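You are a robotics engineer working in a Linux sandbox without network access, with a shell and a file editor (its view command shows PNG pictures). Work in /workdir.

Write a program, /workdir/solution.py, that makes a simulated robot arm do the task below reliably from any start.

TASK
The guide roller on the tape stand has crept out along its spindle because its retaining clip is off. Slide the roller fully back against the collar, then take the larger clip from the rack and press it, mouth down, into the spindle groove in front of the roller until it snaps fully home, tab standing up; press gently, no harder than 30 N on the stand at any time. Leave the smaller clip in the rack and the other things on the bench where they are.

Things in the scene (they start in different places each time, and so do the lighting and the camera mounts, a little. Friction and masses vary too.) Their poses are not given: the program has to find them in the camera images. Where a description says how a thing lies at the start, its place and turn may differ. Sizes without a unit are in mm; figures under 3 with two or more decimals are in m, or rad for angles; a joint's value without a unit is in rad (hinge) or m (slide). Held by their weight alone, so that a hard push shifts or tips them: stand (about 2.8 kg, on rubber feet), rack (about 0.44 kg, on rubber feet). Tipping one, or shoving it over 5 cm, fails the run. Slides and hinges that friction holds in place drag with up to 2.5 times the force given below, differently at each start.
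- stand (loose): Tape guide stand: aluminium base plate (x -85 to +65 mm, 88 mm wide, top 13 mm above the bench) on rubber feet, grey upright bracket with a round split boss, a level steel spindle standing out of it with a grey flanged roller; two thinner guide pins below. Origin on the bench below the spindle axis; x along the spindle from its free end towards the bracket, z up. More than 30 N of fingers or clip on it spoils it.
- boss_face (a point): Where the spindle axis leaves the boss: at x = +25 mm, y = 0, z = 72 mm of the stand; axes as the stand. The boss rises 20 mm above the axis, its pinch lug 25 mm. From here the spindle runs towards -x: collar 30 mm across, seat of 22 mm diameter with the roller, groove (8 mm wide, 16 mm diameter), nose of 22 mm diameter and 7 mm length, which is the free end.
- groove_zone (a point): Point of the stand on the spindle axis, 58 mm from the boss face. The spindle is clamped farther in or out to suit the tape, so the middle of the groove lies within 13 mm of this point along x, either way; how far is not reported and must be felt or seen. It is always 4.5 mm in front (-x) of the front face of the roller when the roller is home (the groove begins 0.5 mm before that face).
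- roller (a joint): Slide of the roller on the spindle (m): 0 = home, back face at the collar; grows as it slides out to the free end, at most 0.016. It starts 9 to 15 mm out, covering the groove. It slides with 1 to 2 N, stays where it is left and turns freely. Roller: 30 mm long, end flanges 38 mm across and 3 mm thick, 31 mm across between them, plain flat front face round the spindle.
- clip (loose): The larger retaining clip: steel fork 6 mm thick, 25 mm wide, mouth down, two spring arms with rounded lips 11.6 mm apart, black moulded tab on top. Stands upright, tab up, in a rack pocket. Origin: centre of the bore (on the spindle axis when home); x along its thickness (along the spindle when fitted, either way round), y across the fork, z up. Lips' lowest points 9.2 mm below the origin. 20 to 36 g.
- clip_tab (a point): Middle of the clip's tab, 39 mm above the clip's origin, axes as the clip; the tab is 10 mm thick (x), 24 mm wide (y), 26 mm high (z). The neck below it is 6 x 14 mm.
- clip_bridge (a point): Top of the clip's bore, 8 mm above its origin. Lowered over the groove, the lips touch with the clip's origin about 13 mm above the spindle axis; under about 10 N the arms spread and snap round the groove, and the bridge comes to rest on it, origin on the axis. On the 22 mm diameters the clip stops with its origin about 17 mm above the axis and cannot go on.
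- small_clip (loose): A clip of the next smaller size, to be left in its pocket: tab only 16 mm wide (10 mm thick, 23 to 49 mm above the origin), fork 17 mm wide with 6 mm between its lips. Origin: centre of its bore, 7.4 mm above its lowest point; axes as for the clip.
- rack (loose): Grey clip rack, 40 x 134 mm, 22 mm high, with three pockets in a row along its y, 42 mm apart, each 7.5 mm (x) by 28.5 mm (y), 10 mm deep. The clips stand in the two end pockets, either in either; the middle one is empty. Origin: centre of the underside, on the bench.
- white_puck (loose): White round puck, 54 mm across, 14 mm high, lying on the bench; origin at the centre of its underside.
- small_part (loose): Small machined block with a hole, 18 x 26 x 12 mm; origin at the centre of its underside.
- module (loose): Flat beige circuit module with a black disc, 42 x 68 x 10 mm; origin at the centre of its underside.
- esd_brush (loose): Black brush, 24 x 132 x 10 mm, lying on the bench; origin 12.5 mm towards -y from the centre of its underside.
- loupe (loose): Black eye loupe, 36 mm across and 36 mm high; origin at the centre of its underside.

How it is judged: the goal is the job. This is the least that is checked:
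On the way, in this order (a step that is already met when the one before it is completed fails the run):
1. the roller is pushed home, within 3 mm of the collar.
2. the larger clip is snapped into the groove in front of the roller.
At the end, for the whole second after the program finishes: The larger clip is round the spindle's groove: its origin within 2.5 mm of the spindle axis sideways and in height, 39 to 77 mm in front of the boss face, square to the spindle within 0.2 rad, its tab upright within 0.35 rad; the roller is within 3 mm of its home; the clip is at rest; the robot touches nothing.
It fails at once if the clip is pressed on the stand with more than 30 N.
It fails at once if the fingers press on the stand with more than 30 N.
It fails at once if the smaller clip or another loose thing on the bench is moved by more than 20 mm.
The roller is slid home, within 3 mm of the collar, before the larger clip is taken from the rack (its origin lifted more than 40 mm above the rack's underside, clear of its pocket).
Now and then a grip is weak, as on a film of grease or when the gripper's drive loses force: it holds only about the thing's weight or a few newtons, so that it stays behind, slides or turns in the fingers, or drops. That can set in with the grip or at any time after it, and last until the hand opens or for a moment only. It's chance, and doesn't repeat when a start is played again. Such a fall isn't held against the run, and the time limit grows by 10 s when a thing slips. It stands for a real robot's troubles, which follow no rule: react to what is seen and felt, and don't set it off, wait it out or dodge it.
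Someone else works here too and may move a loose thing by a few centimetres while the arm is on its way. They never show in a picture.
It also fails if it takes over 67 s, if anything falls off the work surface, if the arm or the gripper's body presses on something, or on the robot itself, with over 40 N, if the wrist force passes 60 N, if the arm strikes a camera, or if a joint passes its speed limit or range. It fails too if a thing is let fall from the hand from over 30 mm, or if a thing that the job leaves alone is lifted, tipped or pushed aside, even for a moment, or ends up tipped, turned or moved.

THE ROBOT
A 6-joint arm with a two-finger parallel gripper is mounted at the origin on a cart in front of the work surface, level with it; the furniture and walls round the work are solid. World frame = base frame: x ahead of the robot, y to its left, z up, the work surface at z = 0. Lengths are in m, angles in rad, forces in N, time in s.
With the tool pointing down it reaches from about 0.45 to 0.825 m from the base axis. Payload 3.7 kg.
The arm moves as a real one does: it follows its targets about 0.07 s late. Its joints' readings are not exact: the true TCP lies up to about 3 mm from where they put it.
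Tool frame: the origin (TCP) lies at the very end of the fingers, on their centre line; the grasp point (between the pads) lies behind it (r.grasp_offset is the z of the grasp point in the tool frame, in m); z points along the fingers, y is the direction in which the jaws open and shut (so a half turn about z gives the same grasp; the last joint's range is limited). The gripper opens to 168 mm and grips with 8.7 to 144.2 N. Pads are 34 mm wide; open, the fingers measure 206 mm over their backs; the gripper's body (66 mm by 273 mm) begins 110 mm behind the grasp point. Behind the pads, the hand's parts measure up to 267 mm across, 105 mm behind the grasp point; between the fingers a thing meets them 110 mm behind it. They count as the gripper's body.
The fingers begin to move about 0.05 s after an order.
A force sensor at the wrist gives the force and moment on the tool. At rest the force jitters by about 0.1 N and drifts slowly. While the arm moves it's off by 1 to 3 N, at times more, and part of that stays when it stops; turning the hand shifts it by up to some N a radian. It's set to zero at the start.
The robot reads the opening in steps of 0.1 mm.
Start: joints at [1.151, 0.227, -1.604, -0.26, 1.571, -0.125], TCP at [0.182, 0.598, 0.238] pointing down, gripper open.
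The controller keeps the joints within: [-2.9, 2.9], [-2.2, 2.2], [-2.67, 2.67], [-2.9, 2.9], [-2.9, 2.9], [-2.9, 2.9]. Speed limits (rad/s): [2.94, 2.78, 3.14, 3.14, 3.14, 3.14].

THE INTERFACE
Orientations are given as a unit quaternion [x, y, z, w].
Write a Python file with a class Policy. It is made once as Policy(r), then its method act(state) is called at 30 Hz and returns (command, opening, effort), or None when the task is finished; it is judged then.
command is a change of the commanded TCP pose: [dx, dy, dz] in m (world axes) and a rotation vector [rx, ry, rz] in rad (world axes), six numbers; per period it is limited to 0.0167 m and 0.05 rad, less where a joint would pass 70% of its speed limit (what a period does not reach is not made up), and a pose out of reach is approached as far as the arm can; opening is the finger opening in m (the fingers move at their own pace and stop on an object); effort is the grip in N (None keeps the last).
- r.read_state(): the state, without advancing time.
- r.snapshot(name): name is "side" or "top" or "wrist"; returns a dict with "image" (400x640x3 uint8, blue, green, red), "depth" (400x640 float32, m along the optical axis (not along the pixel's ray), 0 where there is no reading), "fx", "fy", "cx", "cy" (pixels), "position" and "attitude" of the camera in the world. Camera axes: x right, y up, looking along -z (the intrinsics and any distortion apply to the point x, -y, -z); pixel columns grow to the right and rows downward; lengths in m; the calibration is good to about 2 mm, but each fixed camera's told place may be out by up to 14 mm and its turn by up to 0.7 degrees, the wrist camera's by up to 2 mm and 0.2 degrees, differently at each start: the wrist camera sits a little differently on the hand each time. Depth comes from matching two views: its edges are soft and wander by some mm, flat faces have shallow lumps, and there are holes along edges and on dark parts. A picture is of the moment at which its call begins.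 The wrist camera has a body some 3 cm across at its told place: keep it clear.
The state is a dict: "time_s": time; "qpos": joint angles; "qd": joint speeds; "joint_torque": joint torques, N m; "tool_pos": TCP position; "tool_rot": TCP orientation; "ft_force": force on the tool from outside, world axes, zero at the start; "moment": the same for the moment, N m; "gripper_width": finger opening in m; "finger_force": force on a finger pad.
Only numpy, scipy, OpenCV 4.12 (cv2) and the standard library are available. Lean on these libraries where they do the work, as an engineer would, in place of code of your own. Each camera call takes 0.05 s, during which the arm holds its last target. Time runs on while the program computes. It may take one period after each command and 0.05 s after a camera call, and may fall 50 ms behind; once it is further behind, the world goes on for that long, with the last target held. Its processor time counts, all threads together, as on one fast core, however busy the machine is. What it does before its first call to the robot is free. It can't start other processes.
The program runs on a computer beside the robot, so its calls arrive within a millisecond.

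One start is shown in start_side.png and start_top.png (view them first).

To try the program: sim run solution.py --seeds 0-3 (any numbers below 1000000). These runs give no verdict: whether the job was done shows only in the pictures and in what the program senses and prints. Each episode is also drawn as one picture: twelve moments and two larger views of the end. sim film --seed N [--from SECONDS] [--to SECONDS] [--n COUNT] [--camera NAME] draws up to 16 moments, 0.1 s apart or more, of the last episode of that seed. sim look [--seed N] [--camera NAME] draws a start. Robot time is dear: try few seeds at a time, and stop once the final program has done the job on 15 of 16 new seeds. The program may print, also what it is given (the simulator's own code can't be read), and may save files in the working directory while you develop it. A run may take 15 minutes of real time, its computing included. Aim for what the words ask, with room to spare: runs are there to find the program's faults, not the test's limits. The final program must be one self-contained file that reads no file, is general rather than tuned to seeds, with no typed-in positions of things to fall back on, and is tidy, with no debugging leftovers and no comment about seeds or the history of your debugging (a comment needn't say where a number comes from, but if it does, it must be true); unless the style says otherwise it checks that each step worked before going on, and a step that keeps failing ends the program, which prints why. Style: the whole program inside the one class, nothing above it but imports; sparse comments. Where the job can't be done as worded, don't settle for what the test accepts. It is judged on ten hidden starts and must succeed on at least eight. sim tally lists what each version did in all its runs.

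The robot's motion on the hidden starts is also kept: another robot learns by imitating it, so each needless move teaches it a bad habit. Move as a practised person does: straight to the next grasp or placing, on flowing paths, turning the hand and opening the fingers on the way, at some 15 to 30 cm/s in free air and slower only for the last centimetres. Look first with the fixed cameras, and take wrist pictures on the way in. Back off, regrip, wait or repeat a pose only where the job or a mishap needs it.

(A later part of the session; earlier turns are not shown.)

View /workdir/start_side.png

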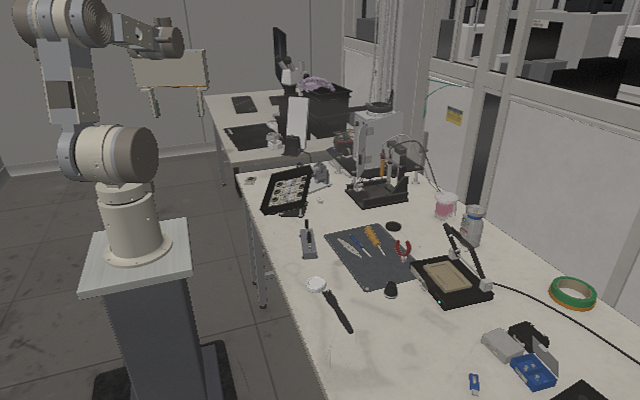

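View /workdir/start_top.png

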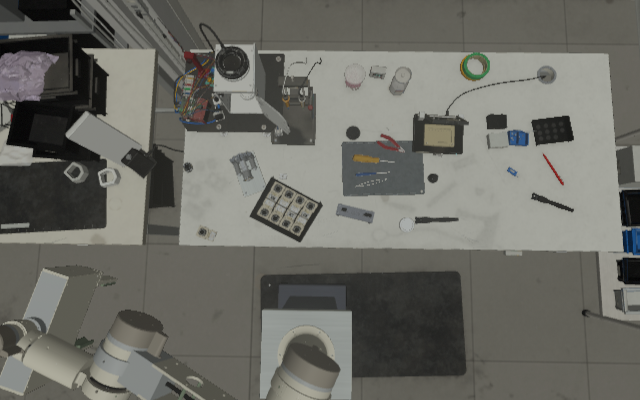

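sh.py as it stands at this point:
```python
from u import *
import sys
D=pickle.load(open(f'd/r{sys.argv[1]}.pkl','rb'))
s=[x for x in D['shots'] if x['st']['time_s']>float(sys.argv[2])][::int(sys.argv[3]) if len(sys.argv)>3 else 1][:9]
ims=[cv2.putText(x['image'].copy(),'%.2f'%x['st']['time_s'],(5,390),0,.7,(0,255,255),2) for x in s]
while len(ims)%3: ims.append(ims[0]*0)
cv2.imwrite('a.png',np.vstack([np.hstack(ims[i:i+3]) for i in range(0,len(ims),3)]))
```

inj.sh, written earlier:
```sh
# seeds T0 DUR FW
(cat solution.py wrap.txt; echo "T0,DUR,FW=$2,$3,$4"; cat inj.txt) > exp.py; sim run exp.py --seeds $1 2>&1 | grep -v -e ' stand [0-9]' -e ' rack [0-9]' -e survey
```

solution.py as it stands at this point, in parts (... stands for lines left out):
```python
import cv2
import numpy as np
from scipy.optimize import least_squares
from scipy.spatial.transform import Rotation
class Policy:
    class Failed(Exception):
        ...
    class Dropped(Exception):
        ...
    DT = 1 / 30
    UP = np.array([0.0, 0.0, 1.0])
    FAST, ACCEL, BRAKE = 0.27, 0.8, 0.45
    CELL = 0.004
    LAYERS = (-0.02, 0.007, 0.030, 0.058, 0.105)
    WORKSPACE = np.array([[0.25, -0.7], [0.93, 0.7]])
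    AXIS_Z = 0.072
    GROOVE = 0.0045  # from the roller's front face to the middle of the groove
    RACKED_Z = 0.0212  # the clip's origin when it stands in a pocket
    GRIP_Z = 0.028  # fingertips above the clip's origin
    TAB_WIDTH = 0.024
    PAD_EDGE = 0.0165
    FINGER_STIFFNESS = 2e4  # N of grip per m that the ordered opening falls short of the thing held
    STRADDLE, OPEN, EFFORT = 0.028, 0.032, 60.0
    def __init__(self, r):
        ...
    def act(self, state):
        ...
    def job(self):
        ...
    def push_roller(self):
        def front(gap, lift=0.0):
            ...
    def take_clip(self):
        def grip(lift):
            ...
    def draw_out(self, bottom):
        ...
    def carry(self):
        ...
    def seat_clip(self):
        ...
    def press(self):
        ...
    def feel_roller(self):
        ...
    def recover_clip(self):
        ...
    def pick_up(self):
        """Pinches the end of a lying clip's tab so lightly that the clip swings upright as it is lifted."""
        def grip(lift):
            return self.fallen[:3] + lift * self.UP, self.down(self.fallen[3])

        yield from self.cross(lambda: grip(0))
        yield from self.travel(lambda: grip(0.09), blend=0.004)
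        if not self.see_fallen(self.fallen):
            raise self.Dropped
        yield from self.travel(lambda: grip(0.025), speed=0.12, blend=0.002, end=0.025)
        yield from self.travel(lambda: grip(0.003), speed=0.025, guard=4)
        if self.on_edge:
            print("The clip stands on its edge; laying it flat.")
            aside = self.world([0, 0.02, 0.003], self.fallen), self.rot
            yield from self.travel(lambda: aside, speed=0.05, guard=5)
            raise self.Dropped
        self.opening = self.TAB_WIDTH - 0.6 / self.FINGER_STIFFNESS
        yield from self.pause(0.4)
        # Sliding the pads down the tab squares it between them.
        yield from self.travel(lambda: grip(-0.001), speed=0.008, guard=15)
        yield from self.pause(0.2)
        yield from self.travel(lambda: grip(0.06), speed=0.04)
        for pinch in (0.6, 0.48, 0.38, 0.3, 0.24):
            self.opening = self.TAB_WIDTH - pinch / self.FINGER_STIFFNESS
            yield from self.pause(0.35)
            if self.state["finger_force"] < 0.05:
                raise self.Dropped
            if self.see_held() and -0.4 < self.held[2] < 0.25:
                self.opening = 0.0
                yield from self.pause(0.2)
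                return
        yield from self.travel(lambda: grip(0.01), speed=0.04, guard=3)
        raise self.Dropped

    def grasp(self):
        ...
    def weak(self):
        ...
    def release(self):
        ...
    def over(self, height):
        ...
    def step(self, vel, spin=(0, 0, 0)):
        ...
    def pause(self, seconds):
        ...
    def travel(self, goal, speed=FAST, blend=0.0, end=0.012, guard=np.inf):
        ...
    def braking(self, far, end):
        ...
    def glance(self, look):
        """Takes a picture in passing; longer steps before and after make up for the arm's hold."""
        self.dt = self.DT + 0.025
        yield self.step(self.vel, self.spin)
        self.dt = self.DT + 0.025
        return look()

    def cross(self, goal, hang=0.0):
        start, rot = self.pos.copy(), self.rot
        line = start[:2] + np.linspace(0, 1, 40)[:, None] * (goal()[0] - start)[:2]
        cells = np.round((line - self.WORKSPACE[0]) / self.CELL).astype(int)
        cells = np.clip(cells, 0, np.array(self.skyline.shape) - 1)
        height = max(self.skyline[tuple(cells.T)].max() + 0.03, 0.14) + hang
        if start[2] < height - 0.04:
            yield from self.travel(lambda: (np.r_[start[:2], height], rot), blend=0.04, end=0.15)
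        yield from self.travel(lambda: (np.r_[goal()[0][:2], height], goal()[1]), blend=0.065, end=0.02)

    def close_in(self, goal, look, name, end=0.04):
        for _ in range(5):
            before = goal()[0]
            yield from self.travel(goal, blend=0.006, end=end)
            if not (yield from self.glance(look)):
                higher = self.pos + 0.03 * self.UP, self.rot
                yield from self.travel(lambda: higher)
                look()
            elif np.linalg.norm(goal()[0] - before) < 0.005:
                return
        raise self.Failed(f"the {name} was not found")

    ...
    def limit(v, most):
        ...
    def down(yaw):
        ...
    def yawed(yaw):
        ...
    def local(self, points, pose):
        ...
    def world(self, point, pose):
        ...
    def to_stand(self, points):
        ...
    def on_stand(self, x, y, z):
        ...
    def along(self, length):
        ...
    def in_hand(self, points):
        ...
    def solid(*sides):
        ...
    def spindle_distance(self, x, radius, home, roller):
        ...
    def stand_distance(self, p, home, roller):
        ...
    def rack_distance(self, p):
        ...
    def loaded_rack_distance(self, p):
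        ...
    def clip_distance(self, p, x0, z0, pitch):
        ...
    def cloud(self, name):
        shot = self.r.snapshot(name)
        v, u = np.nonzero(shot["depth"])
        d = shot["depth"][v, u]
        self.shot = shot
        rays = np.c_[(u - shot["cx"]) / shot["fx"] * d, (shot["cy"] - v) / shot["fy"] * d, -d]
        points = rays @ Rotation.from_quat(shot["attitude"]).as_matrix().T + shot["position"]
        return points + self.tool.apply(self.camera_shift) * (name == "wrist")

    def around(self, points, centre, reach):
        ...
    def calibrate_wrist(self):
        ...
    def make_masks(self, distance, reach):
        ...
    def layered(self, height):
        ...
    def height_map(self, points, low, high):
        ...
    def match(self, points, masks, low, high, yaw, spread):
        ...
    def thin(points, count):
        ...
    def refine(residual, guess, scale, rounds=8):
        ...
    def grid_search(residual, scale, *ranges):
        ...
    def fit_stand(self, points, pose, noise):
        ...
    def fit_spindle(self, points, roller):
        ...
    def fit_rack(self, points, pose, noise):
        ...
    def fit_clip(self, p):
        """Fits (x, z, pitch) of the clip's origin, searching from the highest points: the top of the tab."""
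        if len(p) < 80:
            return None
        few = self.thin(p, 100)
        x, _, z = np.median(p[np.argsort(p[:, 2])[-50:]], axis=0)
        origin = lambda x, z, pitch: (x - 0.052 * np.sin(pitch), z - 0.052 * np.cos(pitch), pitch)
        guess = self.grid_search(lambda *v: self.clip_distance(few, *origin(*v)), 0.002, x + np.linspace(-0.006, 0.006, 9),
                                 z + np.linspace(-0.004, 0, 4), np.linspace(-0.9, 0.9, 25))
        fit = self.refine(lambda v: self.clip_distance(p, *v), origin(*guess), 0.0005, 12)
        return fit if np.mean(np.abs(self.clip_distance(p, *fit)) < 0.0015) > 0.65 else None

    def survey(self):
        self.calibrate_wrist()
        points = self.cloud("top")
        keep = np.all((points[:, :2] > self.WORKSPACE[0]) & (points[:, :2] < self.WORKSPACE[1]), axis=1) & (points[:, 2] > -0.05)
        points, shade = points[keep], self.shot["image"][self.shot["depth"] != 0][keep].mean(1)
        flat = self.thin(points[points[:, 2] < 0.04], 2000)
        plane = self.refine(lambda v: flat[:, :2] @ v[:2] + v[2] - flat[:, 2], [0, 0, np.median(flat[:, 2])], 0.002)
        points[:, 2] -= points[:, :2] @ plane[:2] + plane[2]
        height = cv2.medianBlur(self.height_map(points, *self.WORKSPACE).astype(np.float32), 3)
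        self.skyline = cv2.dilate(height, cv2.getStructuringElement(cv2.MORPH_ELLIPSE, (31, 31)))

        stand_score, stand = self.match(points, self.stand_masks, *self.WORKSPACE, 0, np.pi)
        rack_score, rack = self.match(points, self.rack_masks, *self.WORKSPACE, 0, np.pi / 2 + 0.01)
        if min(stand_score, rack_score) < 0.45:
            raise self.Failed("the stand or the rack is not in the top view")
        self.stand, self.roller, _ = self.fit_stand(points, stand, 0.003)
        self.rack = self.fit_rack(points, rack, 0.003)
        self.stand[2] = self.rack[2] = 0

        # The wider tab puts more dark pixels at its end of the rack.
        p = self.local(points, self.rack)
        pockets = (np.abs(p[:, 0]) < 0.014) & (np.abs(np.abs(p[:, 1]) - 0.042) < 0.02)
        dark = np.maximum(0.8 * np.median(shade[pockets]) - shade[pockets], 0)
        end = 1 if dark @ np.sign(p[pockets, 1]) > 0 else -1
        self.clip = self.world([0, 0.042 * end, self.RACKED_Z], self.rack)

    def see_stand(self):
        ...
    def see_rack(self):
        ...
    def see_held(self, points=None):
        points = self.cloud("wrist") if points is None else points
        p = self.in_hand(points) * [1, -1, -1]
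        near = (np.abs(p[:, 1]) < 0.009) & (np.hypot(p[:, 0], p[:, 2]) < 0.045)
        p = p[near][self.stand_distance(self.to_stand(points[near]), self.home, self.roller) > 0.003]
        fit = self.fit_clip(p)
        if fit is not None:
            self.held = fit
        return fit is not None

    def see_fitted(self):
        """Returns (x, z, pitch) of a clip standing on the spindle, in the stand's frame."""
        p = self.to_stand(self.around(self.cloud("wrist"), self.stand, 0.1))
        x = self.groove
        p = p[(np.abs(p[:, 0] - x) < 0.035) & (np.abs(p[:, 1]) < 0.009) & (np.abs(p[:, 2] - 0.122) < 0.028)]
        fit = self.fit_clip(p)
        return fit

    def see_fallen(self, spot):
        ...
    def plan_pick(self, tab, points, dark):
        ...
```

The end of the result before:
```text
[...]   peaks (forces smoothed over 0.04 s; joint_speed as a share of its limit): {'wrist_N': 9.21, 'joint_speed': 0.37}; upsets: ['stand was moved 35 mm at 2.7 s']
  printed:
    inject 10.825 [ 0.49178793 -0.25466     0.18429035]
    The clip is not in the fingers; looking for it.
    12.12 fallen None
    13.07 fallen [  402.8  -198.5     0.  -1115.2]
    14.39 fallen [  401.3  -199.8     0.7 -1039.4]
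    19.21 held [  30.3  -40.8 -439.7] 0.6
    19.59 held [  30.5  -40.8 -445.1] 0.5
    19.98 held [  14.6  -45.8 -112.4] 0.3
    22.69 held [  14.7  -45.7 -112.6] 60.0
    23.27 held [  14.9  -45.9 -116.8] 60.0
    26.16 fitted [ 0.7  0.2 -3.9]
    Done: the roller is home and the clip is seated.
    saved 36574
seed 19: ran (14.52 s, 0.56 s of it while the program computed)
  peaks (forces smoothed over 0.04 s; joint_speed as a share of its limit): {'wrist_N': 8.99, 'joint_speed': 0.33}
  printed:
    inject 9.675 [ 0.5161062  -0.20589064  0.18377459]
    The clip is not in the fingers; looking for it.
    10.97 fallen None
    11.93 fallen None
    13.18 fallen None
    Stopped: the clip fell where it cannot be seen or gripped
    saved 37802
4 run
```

```bash
cd /workdir; sim film --seed 13 --from 12.4 --to 14.1 --n 6 --camera wrist; python3 sh.py 37802 10
```

View /workdir/a.png

```text
picture: /workdir/pics/part_0_13.png
```

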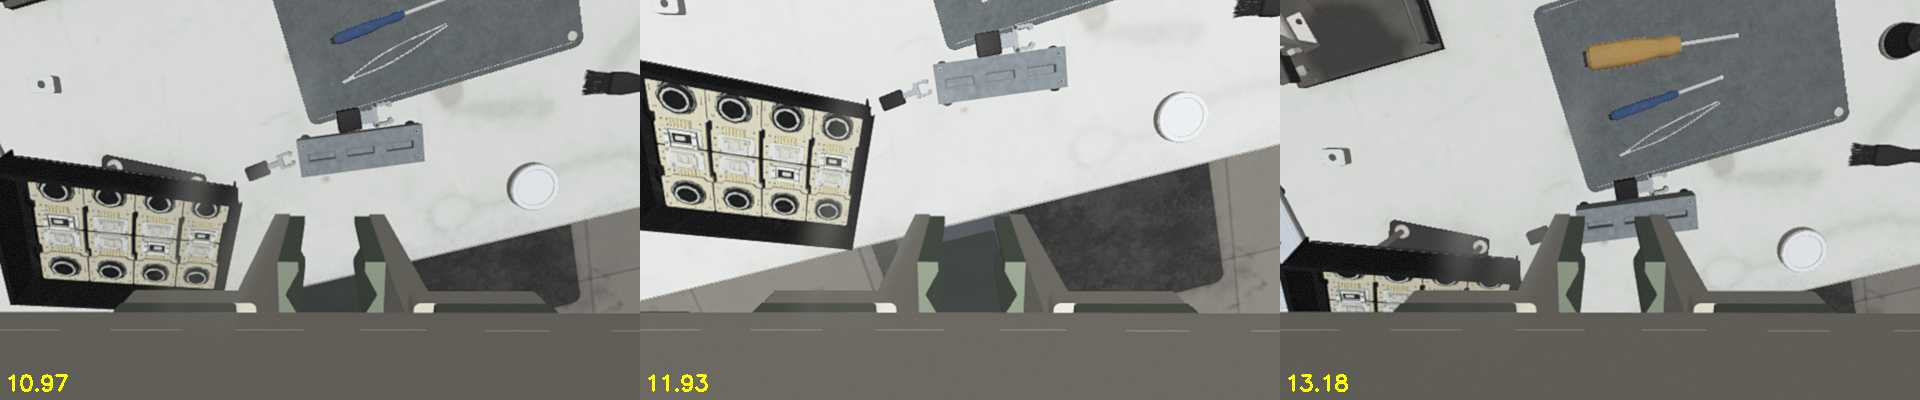

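View /workdir/pics/part_0_13.png

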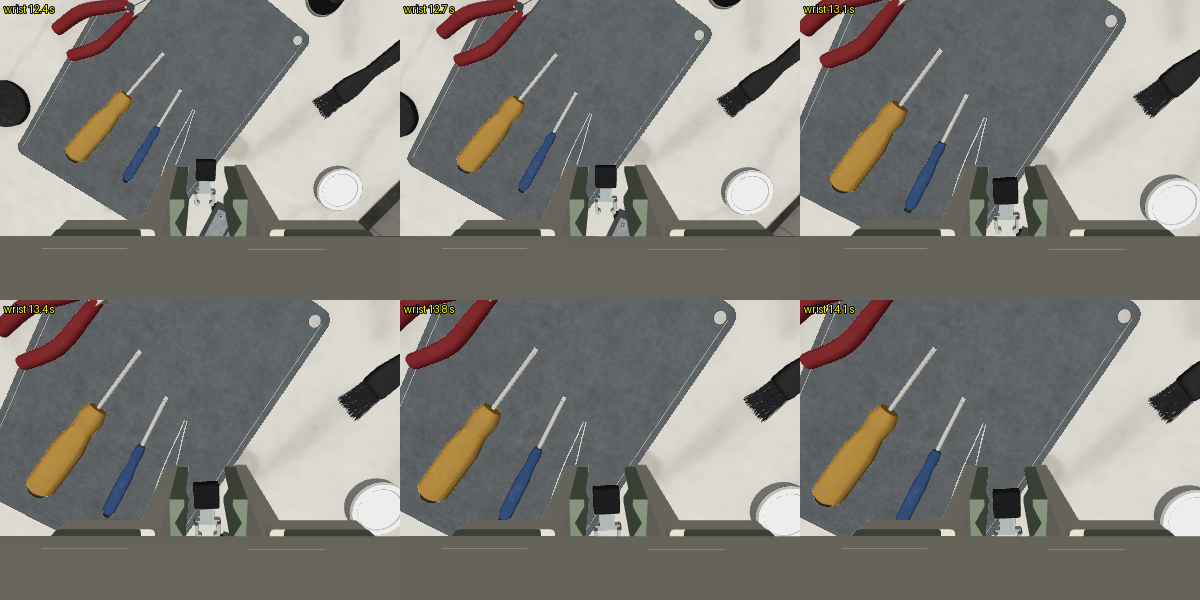

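```bash
cd /workdir; python3 - <<'E'
s=open('solution.py').read()
def rep(a,b,n=1):
    global s
    assert s.count(a)==1,a
    s=s.replace(a,b)
rep('''        yield from self.travel(lambda: grip(0.025), speed=0.12, blend=0.002, end=0.025)
        yield from self.travel(lambda: grip(0.003), speed=0.025, guard=4)
''','''        yield from self.travel(lambda: grip(0.013), speed=0.1, blend=0.001, end=0.008)
        if not (yield from self.travel(lambda: grip(0.003), speed=0.008, guard=4)):
            self.fallen[2] = self.pos[2] + 0.002
''')
rep("speed=0.008, guard=15)","speed=0.008, guard=10)")
rep('''        yield from self.travel(lambda: grip(0.01), speed=0.04, guard=3)''','''        yield from self.travel(lambda: grip(0.015), speed=0.03, guard=3)''')
rep('''        fit = self.fit_clip(p)
        return fit

''','''        return self.fit_clip(p)

''')
rep('''        guess = self.grid_search(lambda *v: self.clip_distance(few, *origin(*v)), 0.002, x + np.linspace(-0.006, 0.006, 9),
                                 z + np.linspace(-0.004, 0, 4), np.linspace(-0.9, 0.9, 25))''','''        ranges = x + np.linspace(-0.006, 0.006, 9), z + np.linspace(-0.004, 0, 4), np.linspace(-0.9, 0.9, 25)
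        guess = self.grid_search(lambda *v: self.clip_distance(few, *origin(*v)), 0.002, *ranges)''')
rep('''        keep = np.all((points[:, :2] > self.WORKSPACE[0]) & (points[:, :2] < self.WORKSPACE[1]), axis=1) & (points[:, 2] > -0.05)''','''        low, high = self.WORKSPACE
        keep = np.all((points[:, :2] > low) & (points[:, :2] < high), axis=1) & (points[:, 2] > -0.05)''')
s=s.replace("*self.WORKSPACE","low, high")
rep('''        shot = self.r.snapshot(name)
''','''        self.shot = shot = self.r.snapshot(name)
''')
rep("        self.shot = shot\n","")
rep('''    def cross(self, goal, hang=0.0):
''','''    def cross(self, goal, hang=0.0):
        """Moves to above the goal, high enough to clear what the top camera saw on the way."""
''')
rep("def close_in(self, goal, look, name, end=0.04):\n",'''def close_in(self, goal, look, name, end=0.04):
        """Goes to the goal and looks; follows if the thing has been moved."""
''')
open('solution.py','w').write(s)
E
awk 'length>120' solution.py; sh inj.sh 13,20,24 1.1 0.1 0 | grep -v drawn
```

```text
seed 13: ran (27.32 s, 0.62 s of it while the program computed)
  peaks (forces smoothed over 0.04 s; joint_speed as a share of its limit): {'wrist_N': 9.01, 'joint_speed': 0.31}; upsets: ['stand was moved 32 mm at 2.2 s']
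  printed:
    inject 9.7417 [ 0.50579732 -0.18580169  0.18354026]
    The clip is not in the fingers; looking for it.
    11.04 fallen [ 602.8 -178.9   12.1  190.9]
    12.29 fallen [ 602.2 -178.6   12.2  260.5]
    17.91 held [-45.2 -30.3 795.6] 0.6
    18.29 held [-29.1 -41.1 379.6] 0.5
    18.68 held [-27.  -41.9 328. ] 0.4
    19.06 held [-21.6 -43.9 233.8] 0.3
    21.71 held [-21.8 -43.9 234.6] 60.0
    22.29 held [-21.6 -43.9 229.9] 60.0
    25.18 fitted [-0.5  0.3 22. ]
    Done: the roller is home and the clip is seated.
    saved 39363
seed 20: ran (25.88 s, 0.53 s of it while the program computed)
  peaks (forces smoothed over 0.04 s; joint_speed as a share of its limit): {'wrist_N': 9.16, 'joint_speed': 0.34}; upsets: ['stand was moved 26 mm at 2.3 s']
  printed:
    inject 9.6167 [ 0.45978464 -0.19153538  0.1791514 ]
    The clip is not in the fingers; looking for it.
    10.92 fallen [ 558.8 -172.1    1.1  294.5]
    12.17 fallen [ 560.1 -173.2    2.2  287.5]
    17.78 held [-17.6 -46.1 192.2] 0.5
    20.23 held [-17.6 -46.1 192.3] 60.0
    20.82 held [-17.4 -46.1 189.2] 60.0
    23.73 fitted [-0.5  0.  22. ]
    Done: the roller is home and the clip is seated.
    saved 39925
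seed 24: ran (14.51 s, 0.54 s of it while the program computed)
  peaks (forces smoothed over 0.04 s; joint_speed as a share of its limit): {'wrist_N': 8.39, 'joint_speed': 0.34}; upsets: ['stand was moved 35 mm at 2.4 s']
  printed:
    inject 9.6583 [ 0.50142446 -0.19512154  0.18578799]
    The clip is not in the fingers; looking for it.
    10.96 fallen None
    11.91 fallen None
    13.16 fallen None
    Stopped: the clip fell where it cannot be seen or gripped
    saved 38848
3 run
```

```bash
cd /workdir; sim run solution.py --seeds 100-115 > o2.txt 2>&1; grep -v -e 'printed:' o2.txt
```

```text
seed 100: ran (16.23 s, 0.67 s of it while the program computed)
  peaks (forces smoothed over 0.04 s; joint_speed as a share of its limit): {'wrist_N': 10.2, 'joint_speed': 0.32}
    Done: the roller is home and the clip is seated.
seed 101: ran (17.37 s, 0.64 s of it while the program computed)
  peaks (forces smoothed over 0.04 s; joint_speed as a share of its limit): {'wrist_N': 10.56, 'joint_speed': 0.32}
    The grip is weak; gripping again.
    Done: the roller is home and the clip is seated.
seed 102: ran (17.66 s, 0.64 s of it while the program computed)
  peaks (forces smoothed over 0.04 s; joint_speed as a share of its limit): {'wrist_N': 10.06, 'joint_speed': 0.3}; upsets: ['stand was moved 26 mm at 2.6 s']
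    Done: the roller is home and the clip is seated.
seed 103: ran (16.95 s, 0.6 s of it while the program computed)
  peaks (forces smoothed over 0.04 s; joint_speed as a share of its limit): {'wrist_N': 11.05, 'joint_speed': 0.3}; upsets: ['stand was moved 18 mm at 2.2 s']
    Done: the roller is home and the clip is seated.
seed 104: ran (17.72 s, 0.62 s of it while the program computed)
  peaks (forces smoothed over 0.04 s; joint_speed as a share of its limit): {'wrist_N': 11.49, 'joint_speed': 0.29}
    Done: the roller is home and the clip is seated.
seed 105: ran (18.51 s, 0.59 s of it while the program computed)
  peaks (forces smoothed over 0.04 s; joint_speed as a share of its limit): {'wrist_N': 11.79, 'joint_speed': 0.31}; upsets: ['stand was moved 29 mm at 2.4 s']
    Done: the roller is home and the clip is seated.
seed 106: ran (17.42 s, 0.52 s of it while the program computed)
  peaks (forces smoothed over 0.04 s; joint_speed as a share of its limit): {'wrist_N': 11.41, 'joint_speed': 0.27}
    Done: the roller is home and the clip is seated.
seed 107: ran (16.64 s, 0.54 s of it while the program computed)
  peaks (forces smoothed over 0.04 s; joint_speed as a share of its limit): {'wrist_N': 10.14, 'joint_speed': 0.31}
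    Done: the roller is home and the clip is seated.
seed 108: ran (17.25 s, 0.6 s of it while the program computed)
  peaks (forces smoothed over 0.04 s; joint_speed as a share of its limit): {'wrist_N': 10.89, 'joint_speed': 0.3}; upsets: ['stand was moved 27 mm at 2.4 s']
    Done: the roller is home and the clip is seated.
seed 109: ran (16.47 s, 0.51 s of it while the program computed)
  peaks (forces smoothed over 0.04 s; joint_speed as a share of its limit): {'wrist_N': 10.0, 'joint_speed': 0.33}
    Done: the roller is home and the clip is seated.
seed 110: ran (16.57 s, 0.6 s of it while the program computed)
  peaks (forces smoothed over 0.04 s; joint_speed as a share of its limit): {'wrist_N': 10.28, 'joint_speed': 0.33}
    Done: the roller is home and the clip is seated.
seed 111: ran (16.89 s, 0.56 s of it while the program computed)
  peaks (forces smoothed over 0.04 s; joint_speed as a share of its limit): {'wrist_N': 9.84, 'joint_speed': 0.29}
    Done: the roller is home and the clip is seated.
seed 112: ran (17.22 s, 0.58 s of it while the program computed)
  peaks (forces smoothed over 0.04 s; joint_speed as a share of its limit): {'wrist_N': 9.05, 'joint_speed': 0.33}
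    Done: the roller is home and the clip is seated.
seed 113: ran (16.77 s, 0.57 s of it while the program computed)
  peaks (forces smoothed over 0.04 s; joint_speed as a share of its limit): {'wrist_N': 11.09, 'joint_speed': 0.31}
    The grip is weak; gripping again.
    Done: the roller is home and the clip is seated.
seed 114: ran (16.26 s, 0.56 s of it while the program computed)
  peaks (forces smoothed over 0.04 s; joint_speed as a share of its limit): {'wrist_N': 12.1, 'joint_speed': 0.34}
    Done: the roller is home and the clip is seated.
seed 115: ran (16.42 s, 0.56 s of it while the program computed)
  peaks (forces smoothed over 0.04 s; joint_speed as a share of its limit): {'wrist_N': 10.2, 'joint_speed': 0.31}
    Done: the roller is home and the clip is seated.
seed 100 drawn, picture: /workdir/pics/film_88_100.png
seed 101 drawn, picture: /workdir/pics/film_88_101.png
seed 102 drawn, picture: /workdir/pics/film_88_102.png
seed 103 drawn, picture: /workdir/pics/film_88_103.png
seed 104 drawn, picture: /workdir/pics/film_88_104.png
seed 105 drawn, picture: /workdir/pics/film_88_105.png
seed 106 drawn, picture: /workdir/pics/film_88_106.png
seed 107 drawn, picture: /workdir/pics/film_88_107.png
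seed 108 drawn, picture: /workdir/pics/film_88_108.png
seed 109 drawn, picture: /workdir/pics/film_88_109.png
seed 110 drawn, picture: /workdir/pics/film_88_110.png
seed 111 drawn, picture: /workdir/pics/film_88_111.png
seed 112 drawn, picture: /workdir/pics/film_88_112.png
seed 113 drawn, picture: /workdir/pics/film_88_113.png
seed 114 drawn, picture: /workdir/pics/film_88_114.png
seed 115 drawn, picture: /workdir/pics/film_88_115.png
16 run
```

```bash
cd /workdir; python3 - <<'E'
import cv2,numpy as np
T=[];U=[]
for s in range(100,116):
    im=cv2.imread(f'pics/film_88_{s}.png')
    T.append(cv2.putText(cv2.resize(im[770:990,200:420],None,fx=2,fy=2,interpolation=cv2.INTER_CUBIC),str(s),(5,25),0,.8,(0,0,255),2))
    U.append(cv2.resize(im[830:980,740:1120],None,fx=1.2,fy=1.2,interpolation=cv2.INTER_CUBIC))
cv2.imwrite('a.png',np.vstack([np.hstack(T[i:i+4]) for i in range(0,16,4)]))
E
sim tally | tail -5; grep -n -i -e seed -e 'log(' -e 'open(' solution.py; wc -l solution.py
```

View /workdir/a.png

View /workdir/pics/film_88_113.png

```text
version 19, exp.py: 3 runs, on seeds 6,10,15; peak wrist force 9 N, highest fall 150 mm, largest shift of a thing to be left alone 1 mm
version 20, exp.py: 3 runs, on seeds 6,10,15; peak wrist force 9 N, highest fall 137 mm, largest shift of a thing to be left alone 1 mm
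version 21, exp.py: 4 runs, on seeds 13,17-19; peak wrist force 65 N, highest fall 96 mm, largest shift of a thing to be left alone 108 mm
version 22, exp.py: 3 runs, on seeds 13,20,24; peak wrist force 9 N, highest fall 106 mm, largest shift of a thing to be left alone 1 mm
version 23, solution.py as it stands: 16 runs, on seeds 100-115; peak wrist force 12 N, highest fall 0 mm, largest shift of a thing to be left alone 1 mm
674 solution.py
```

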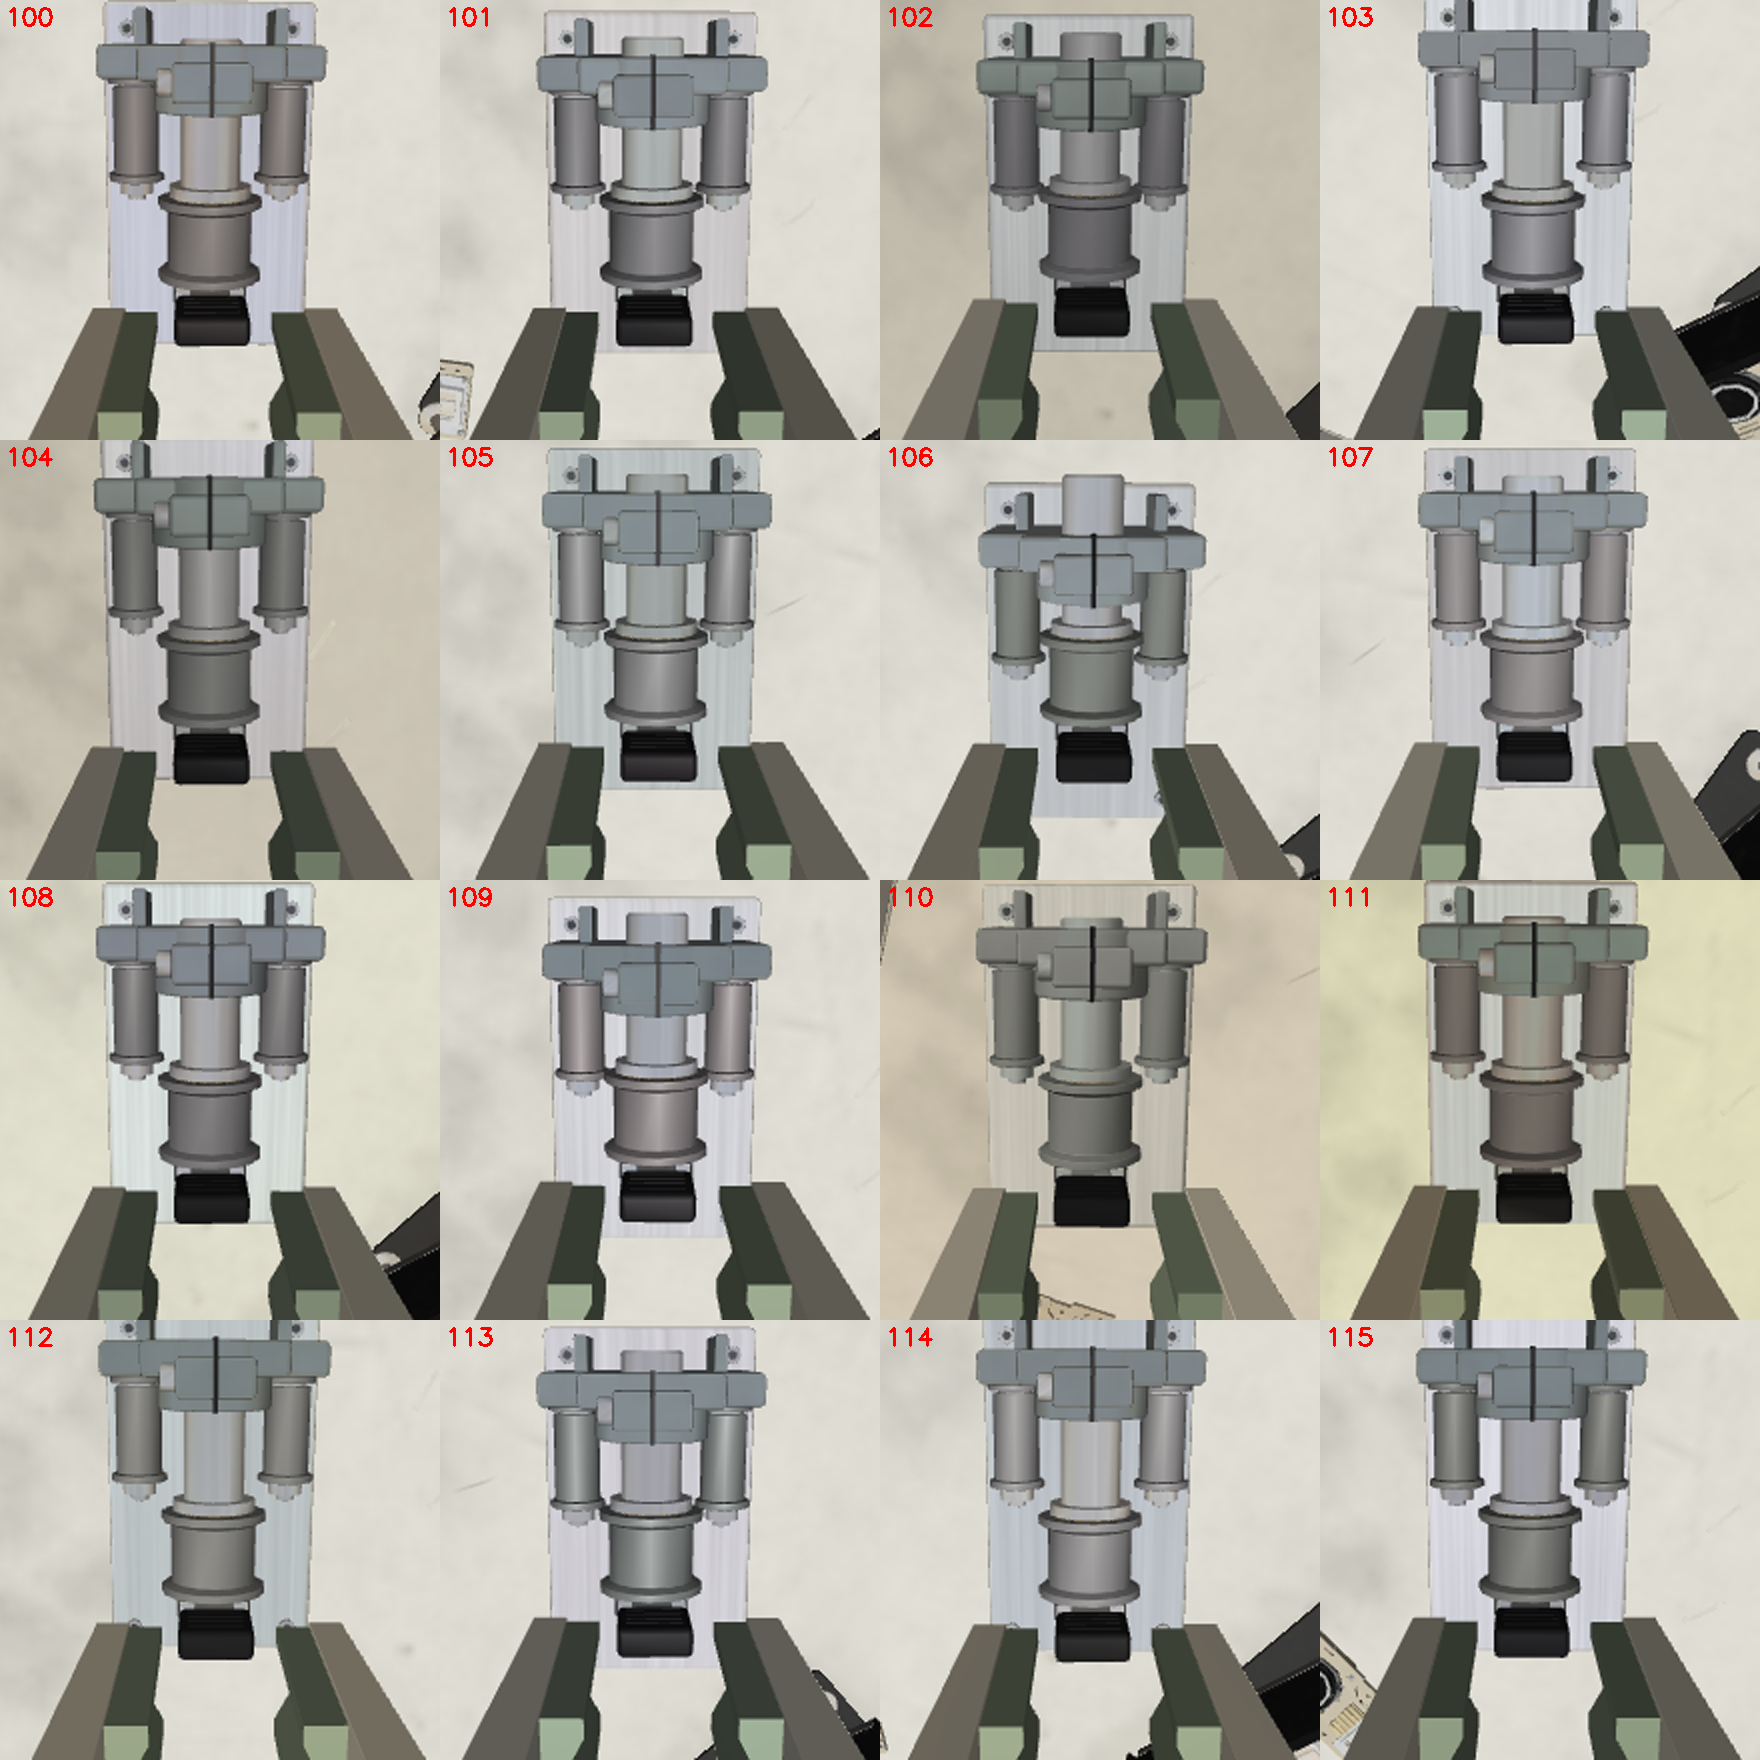

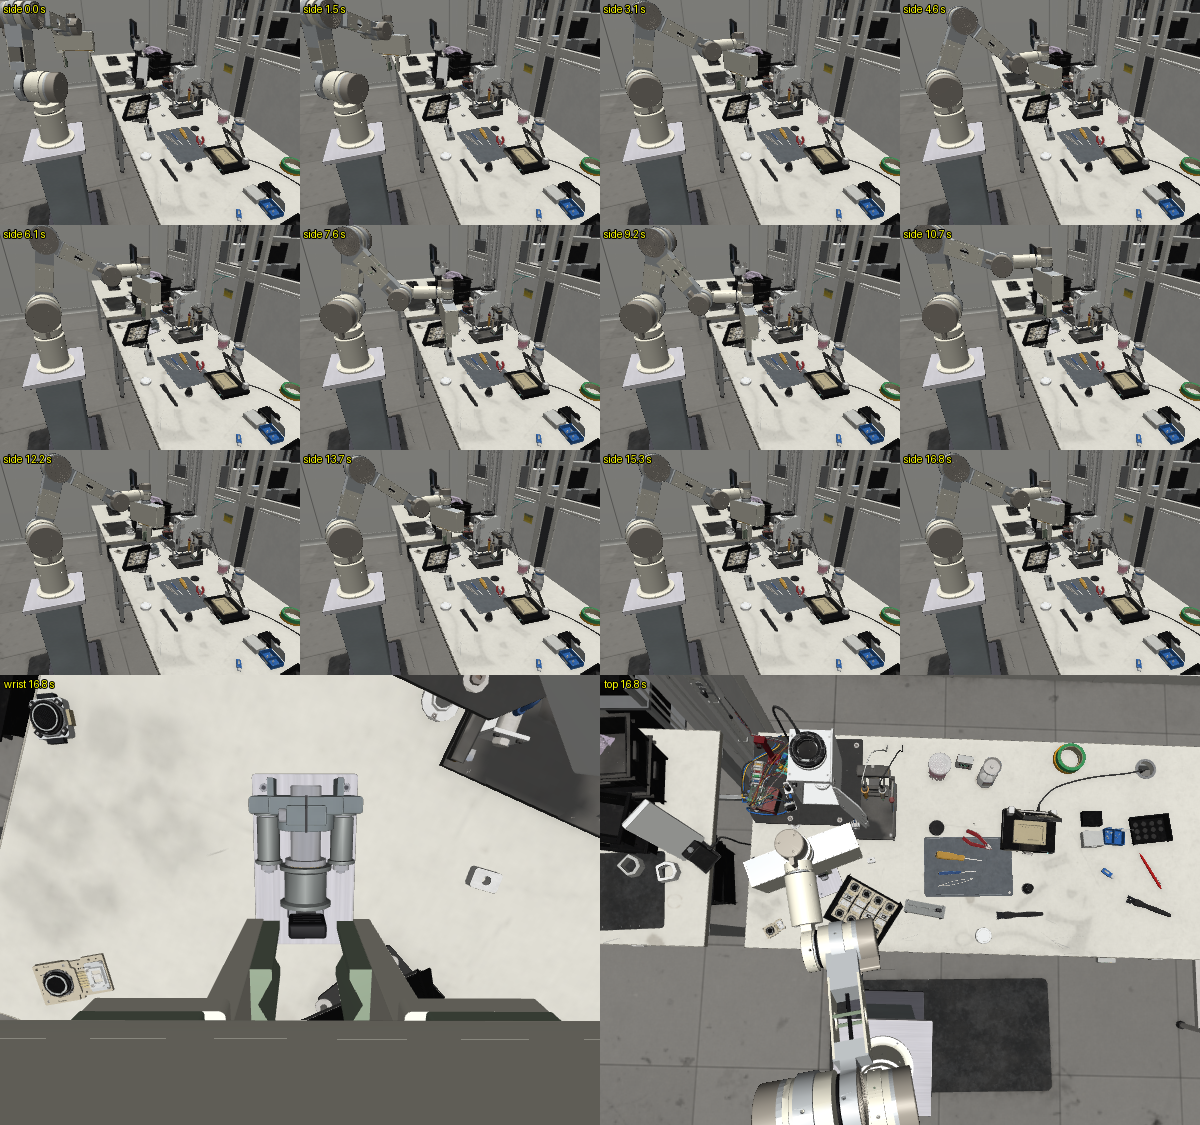

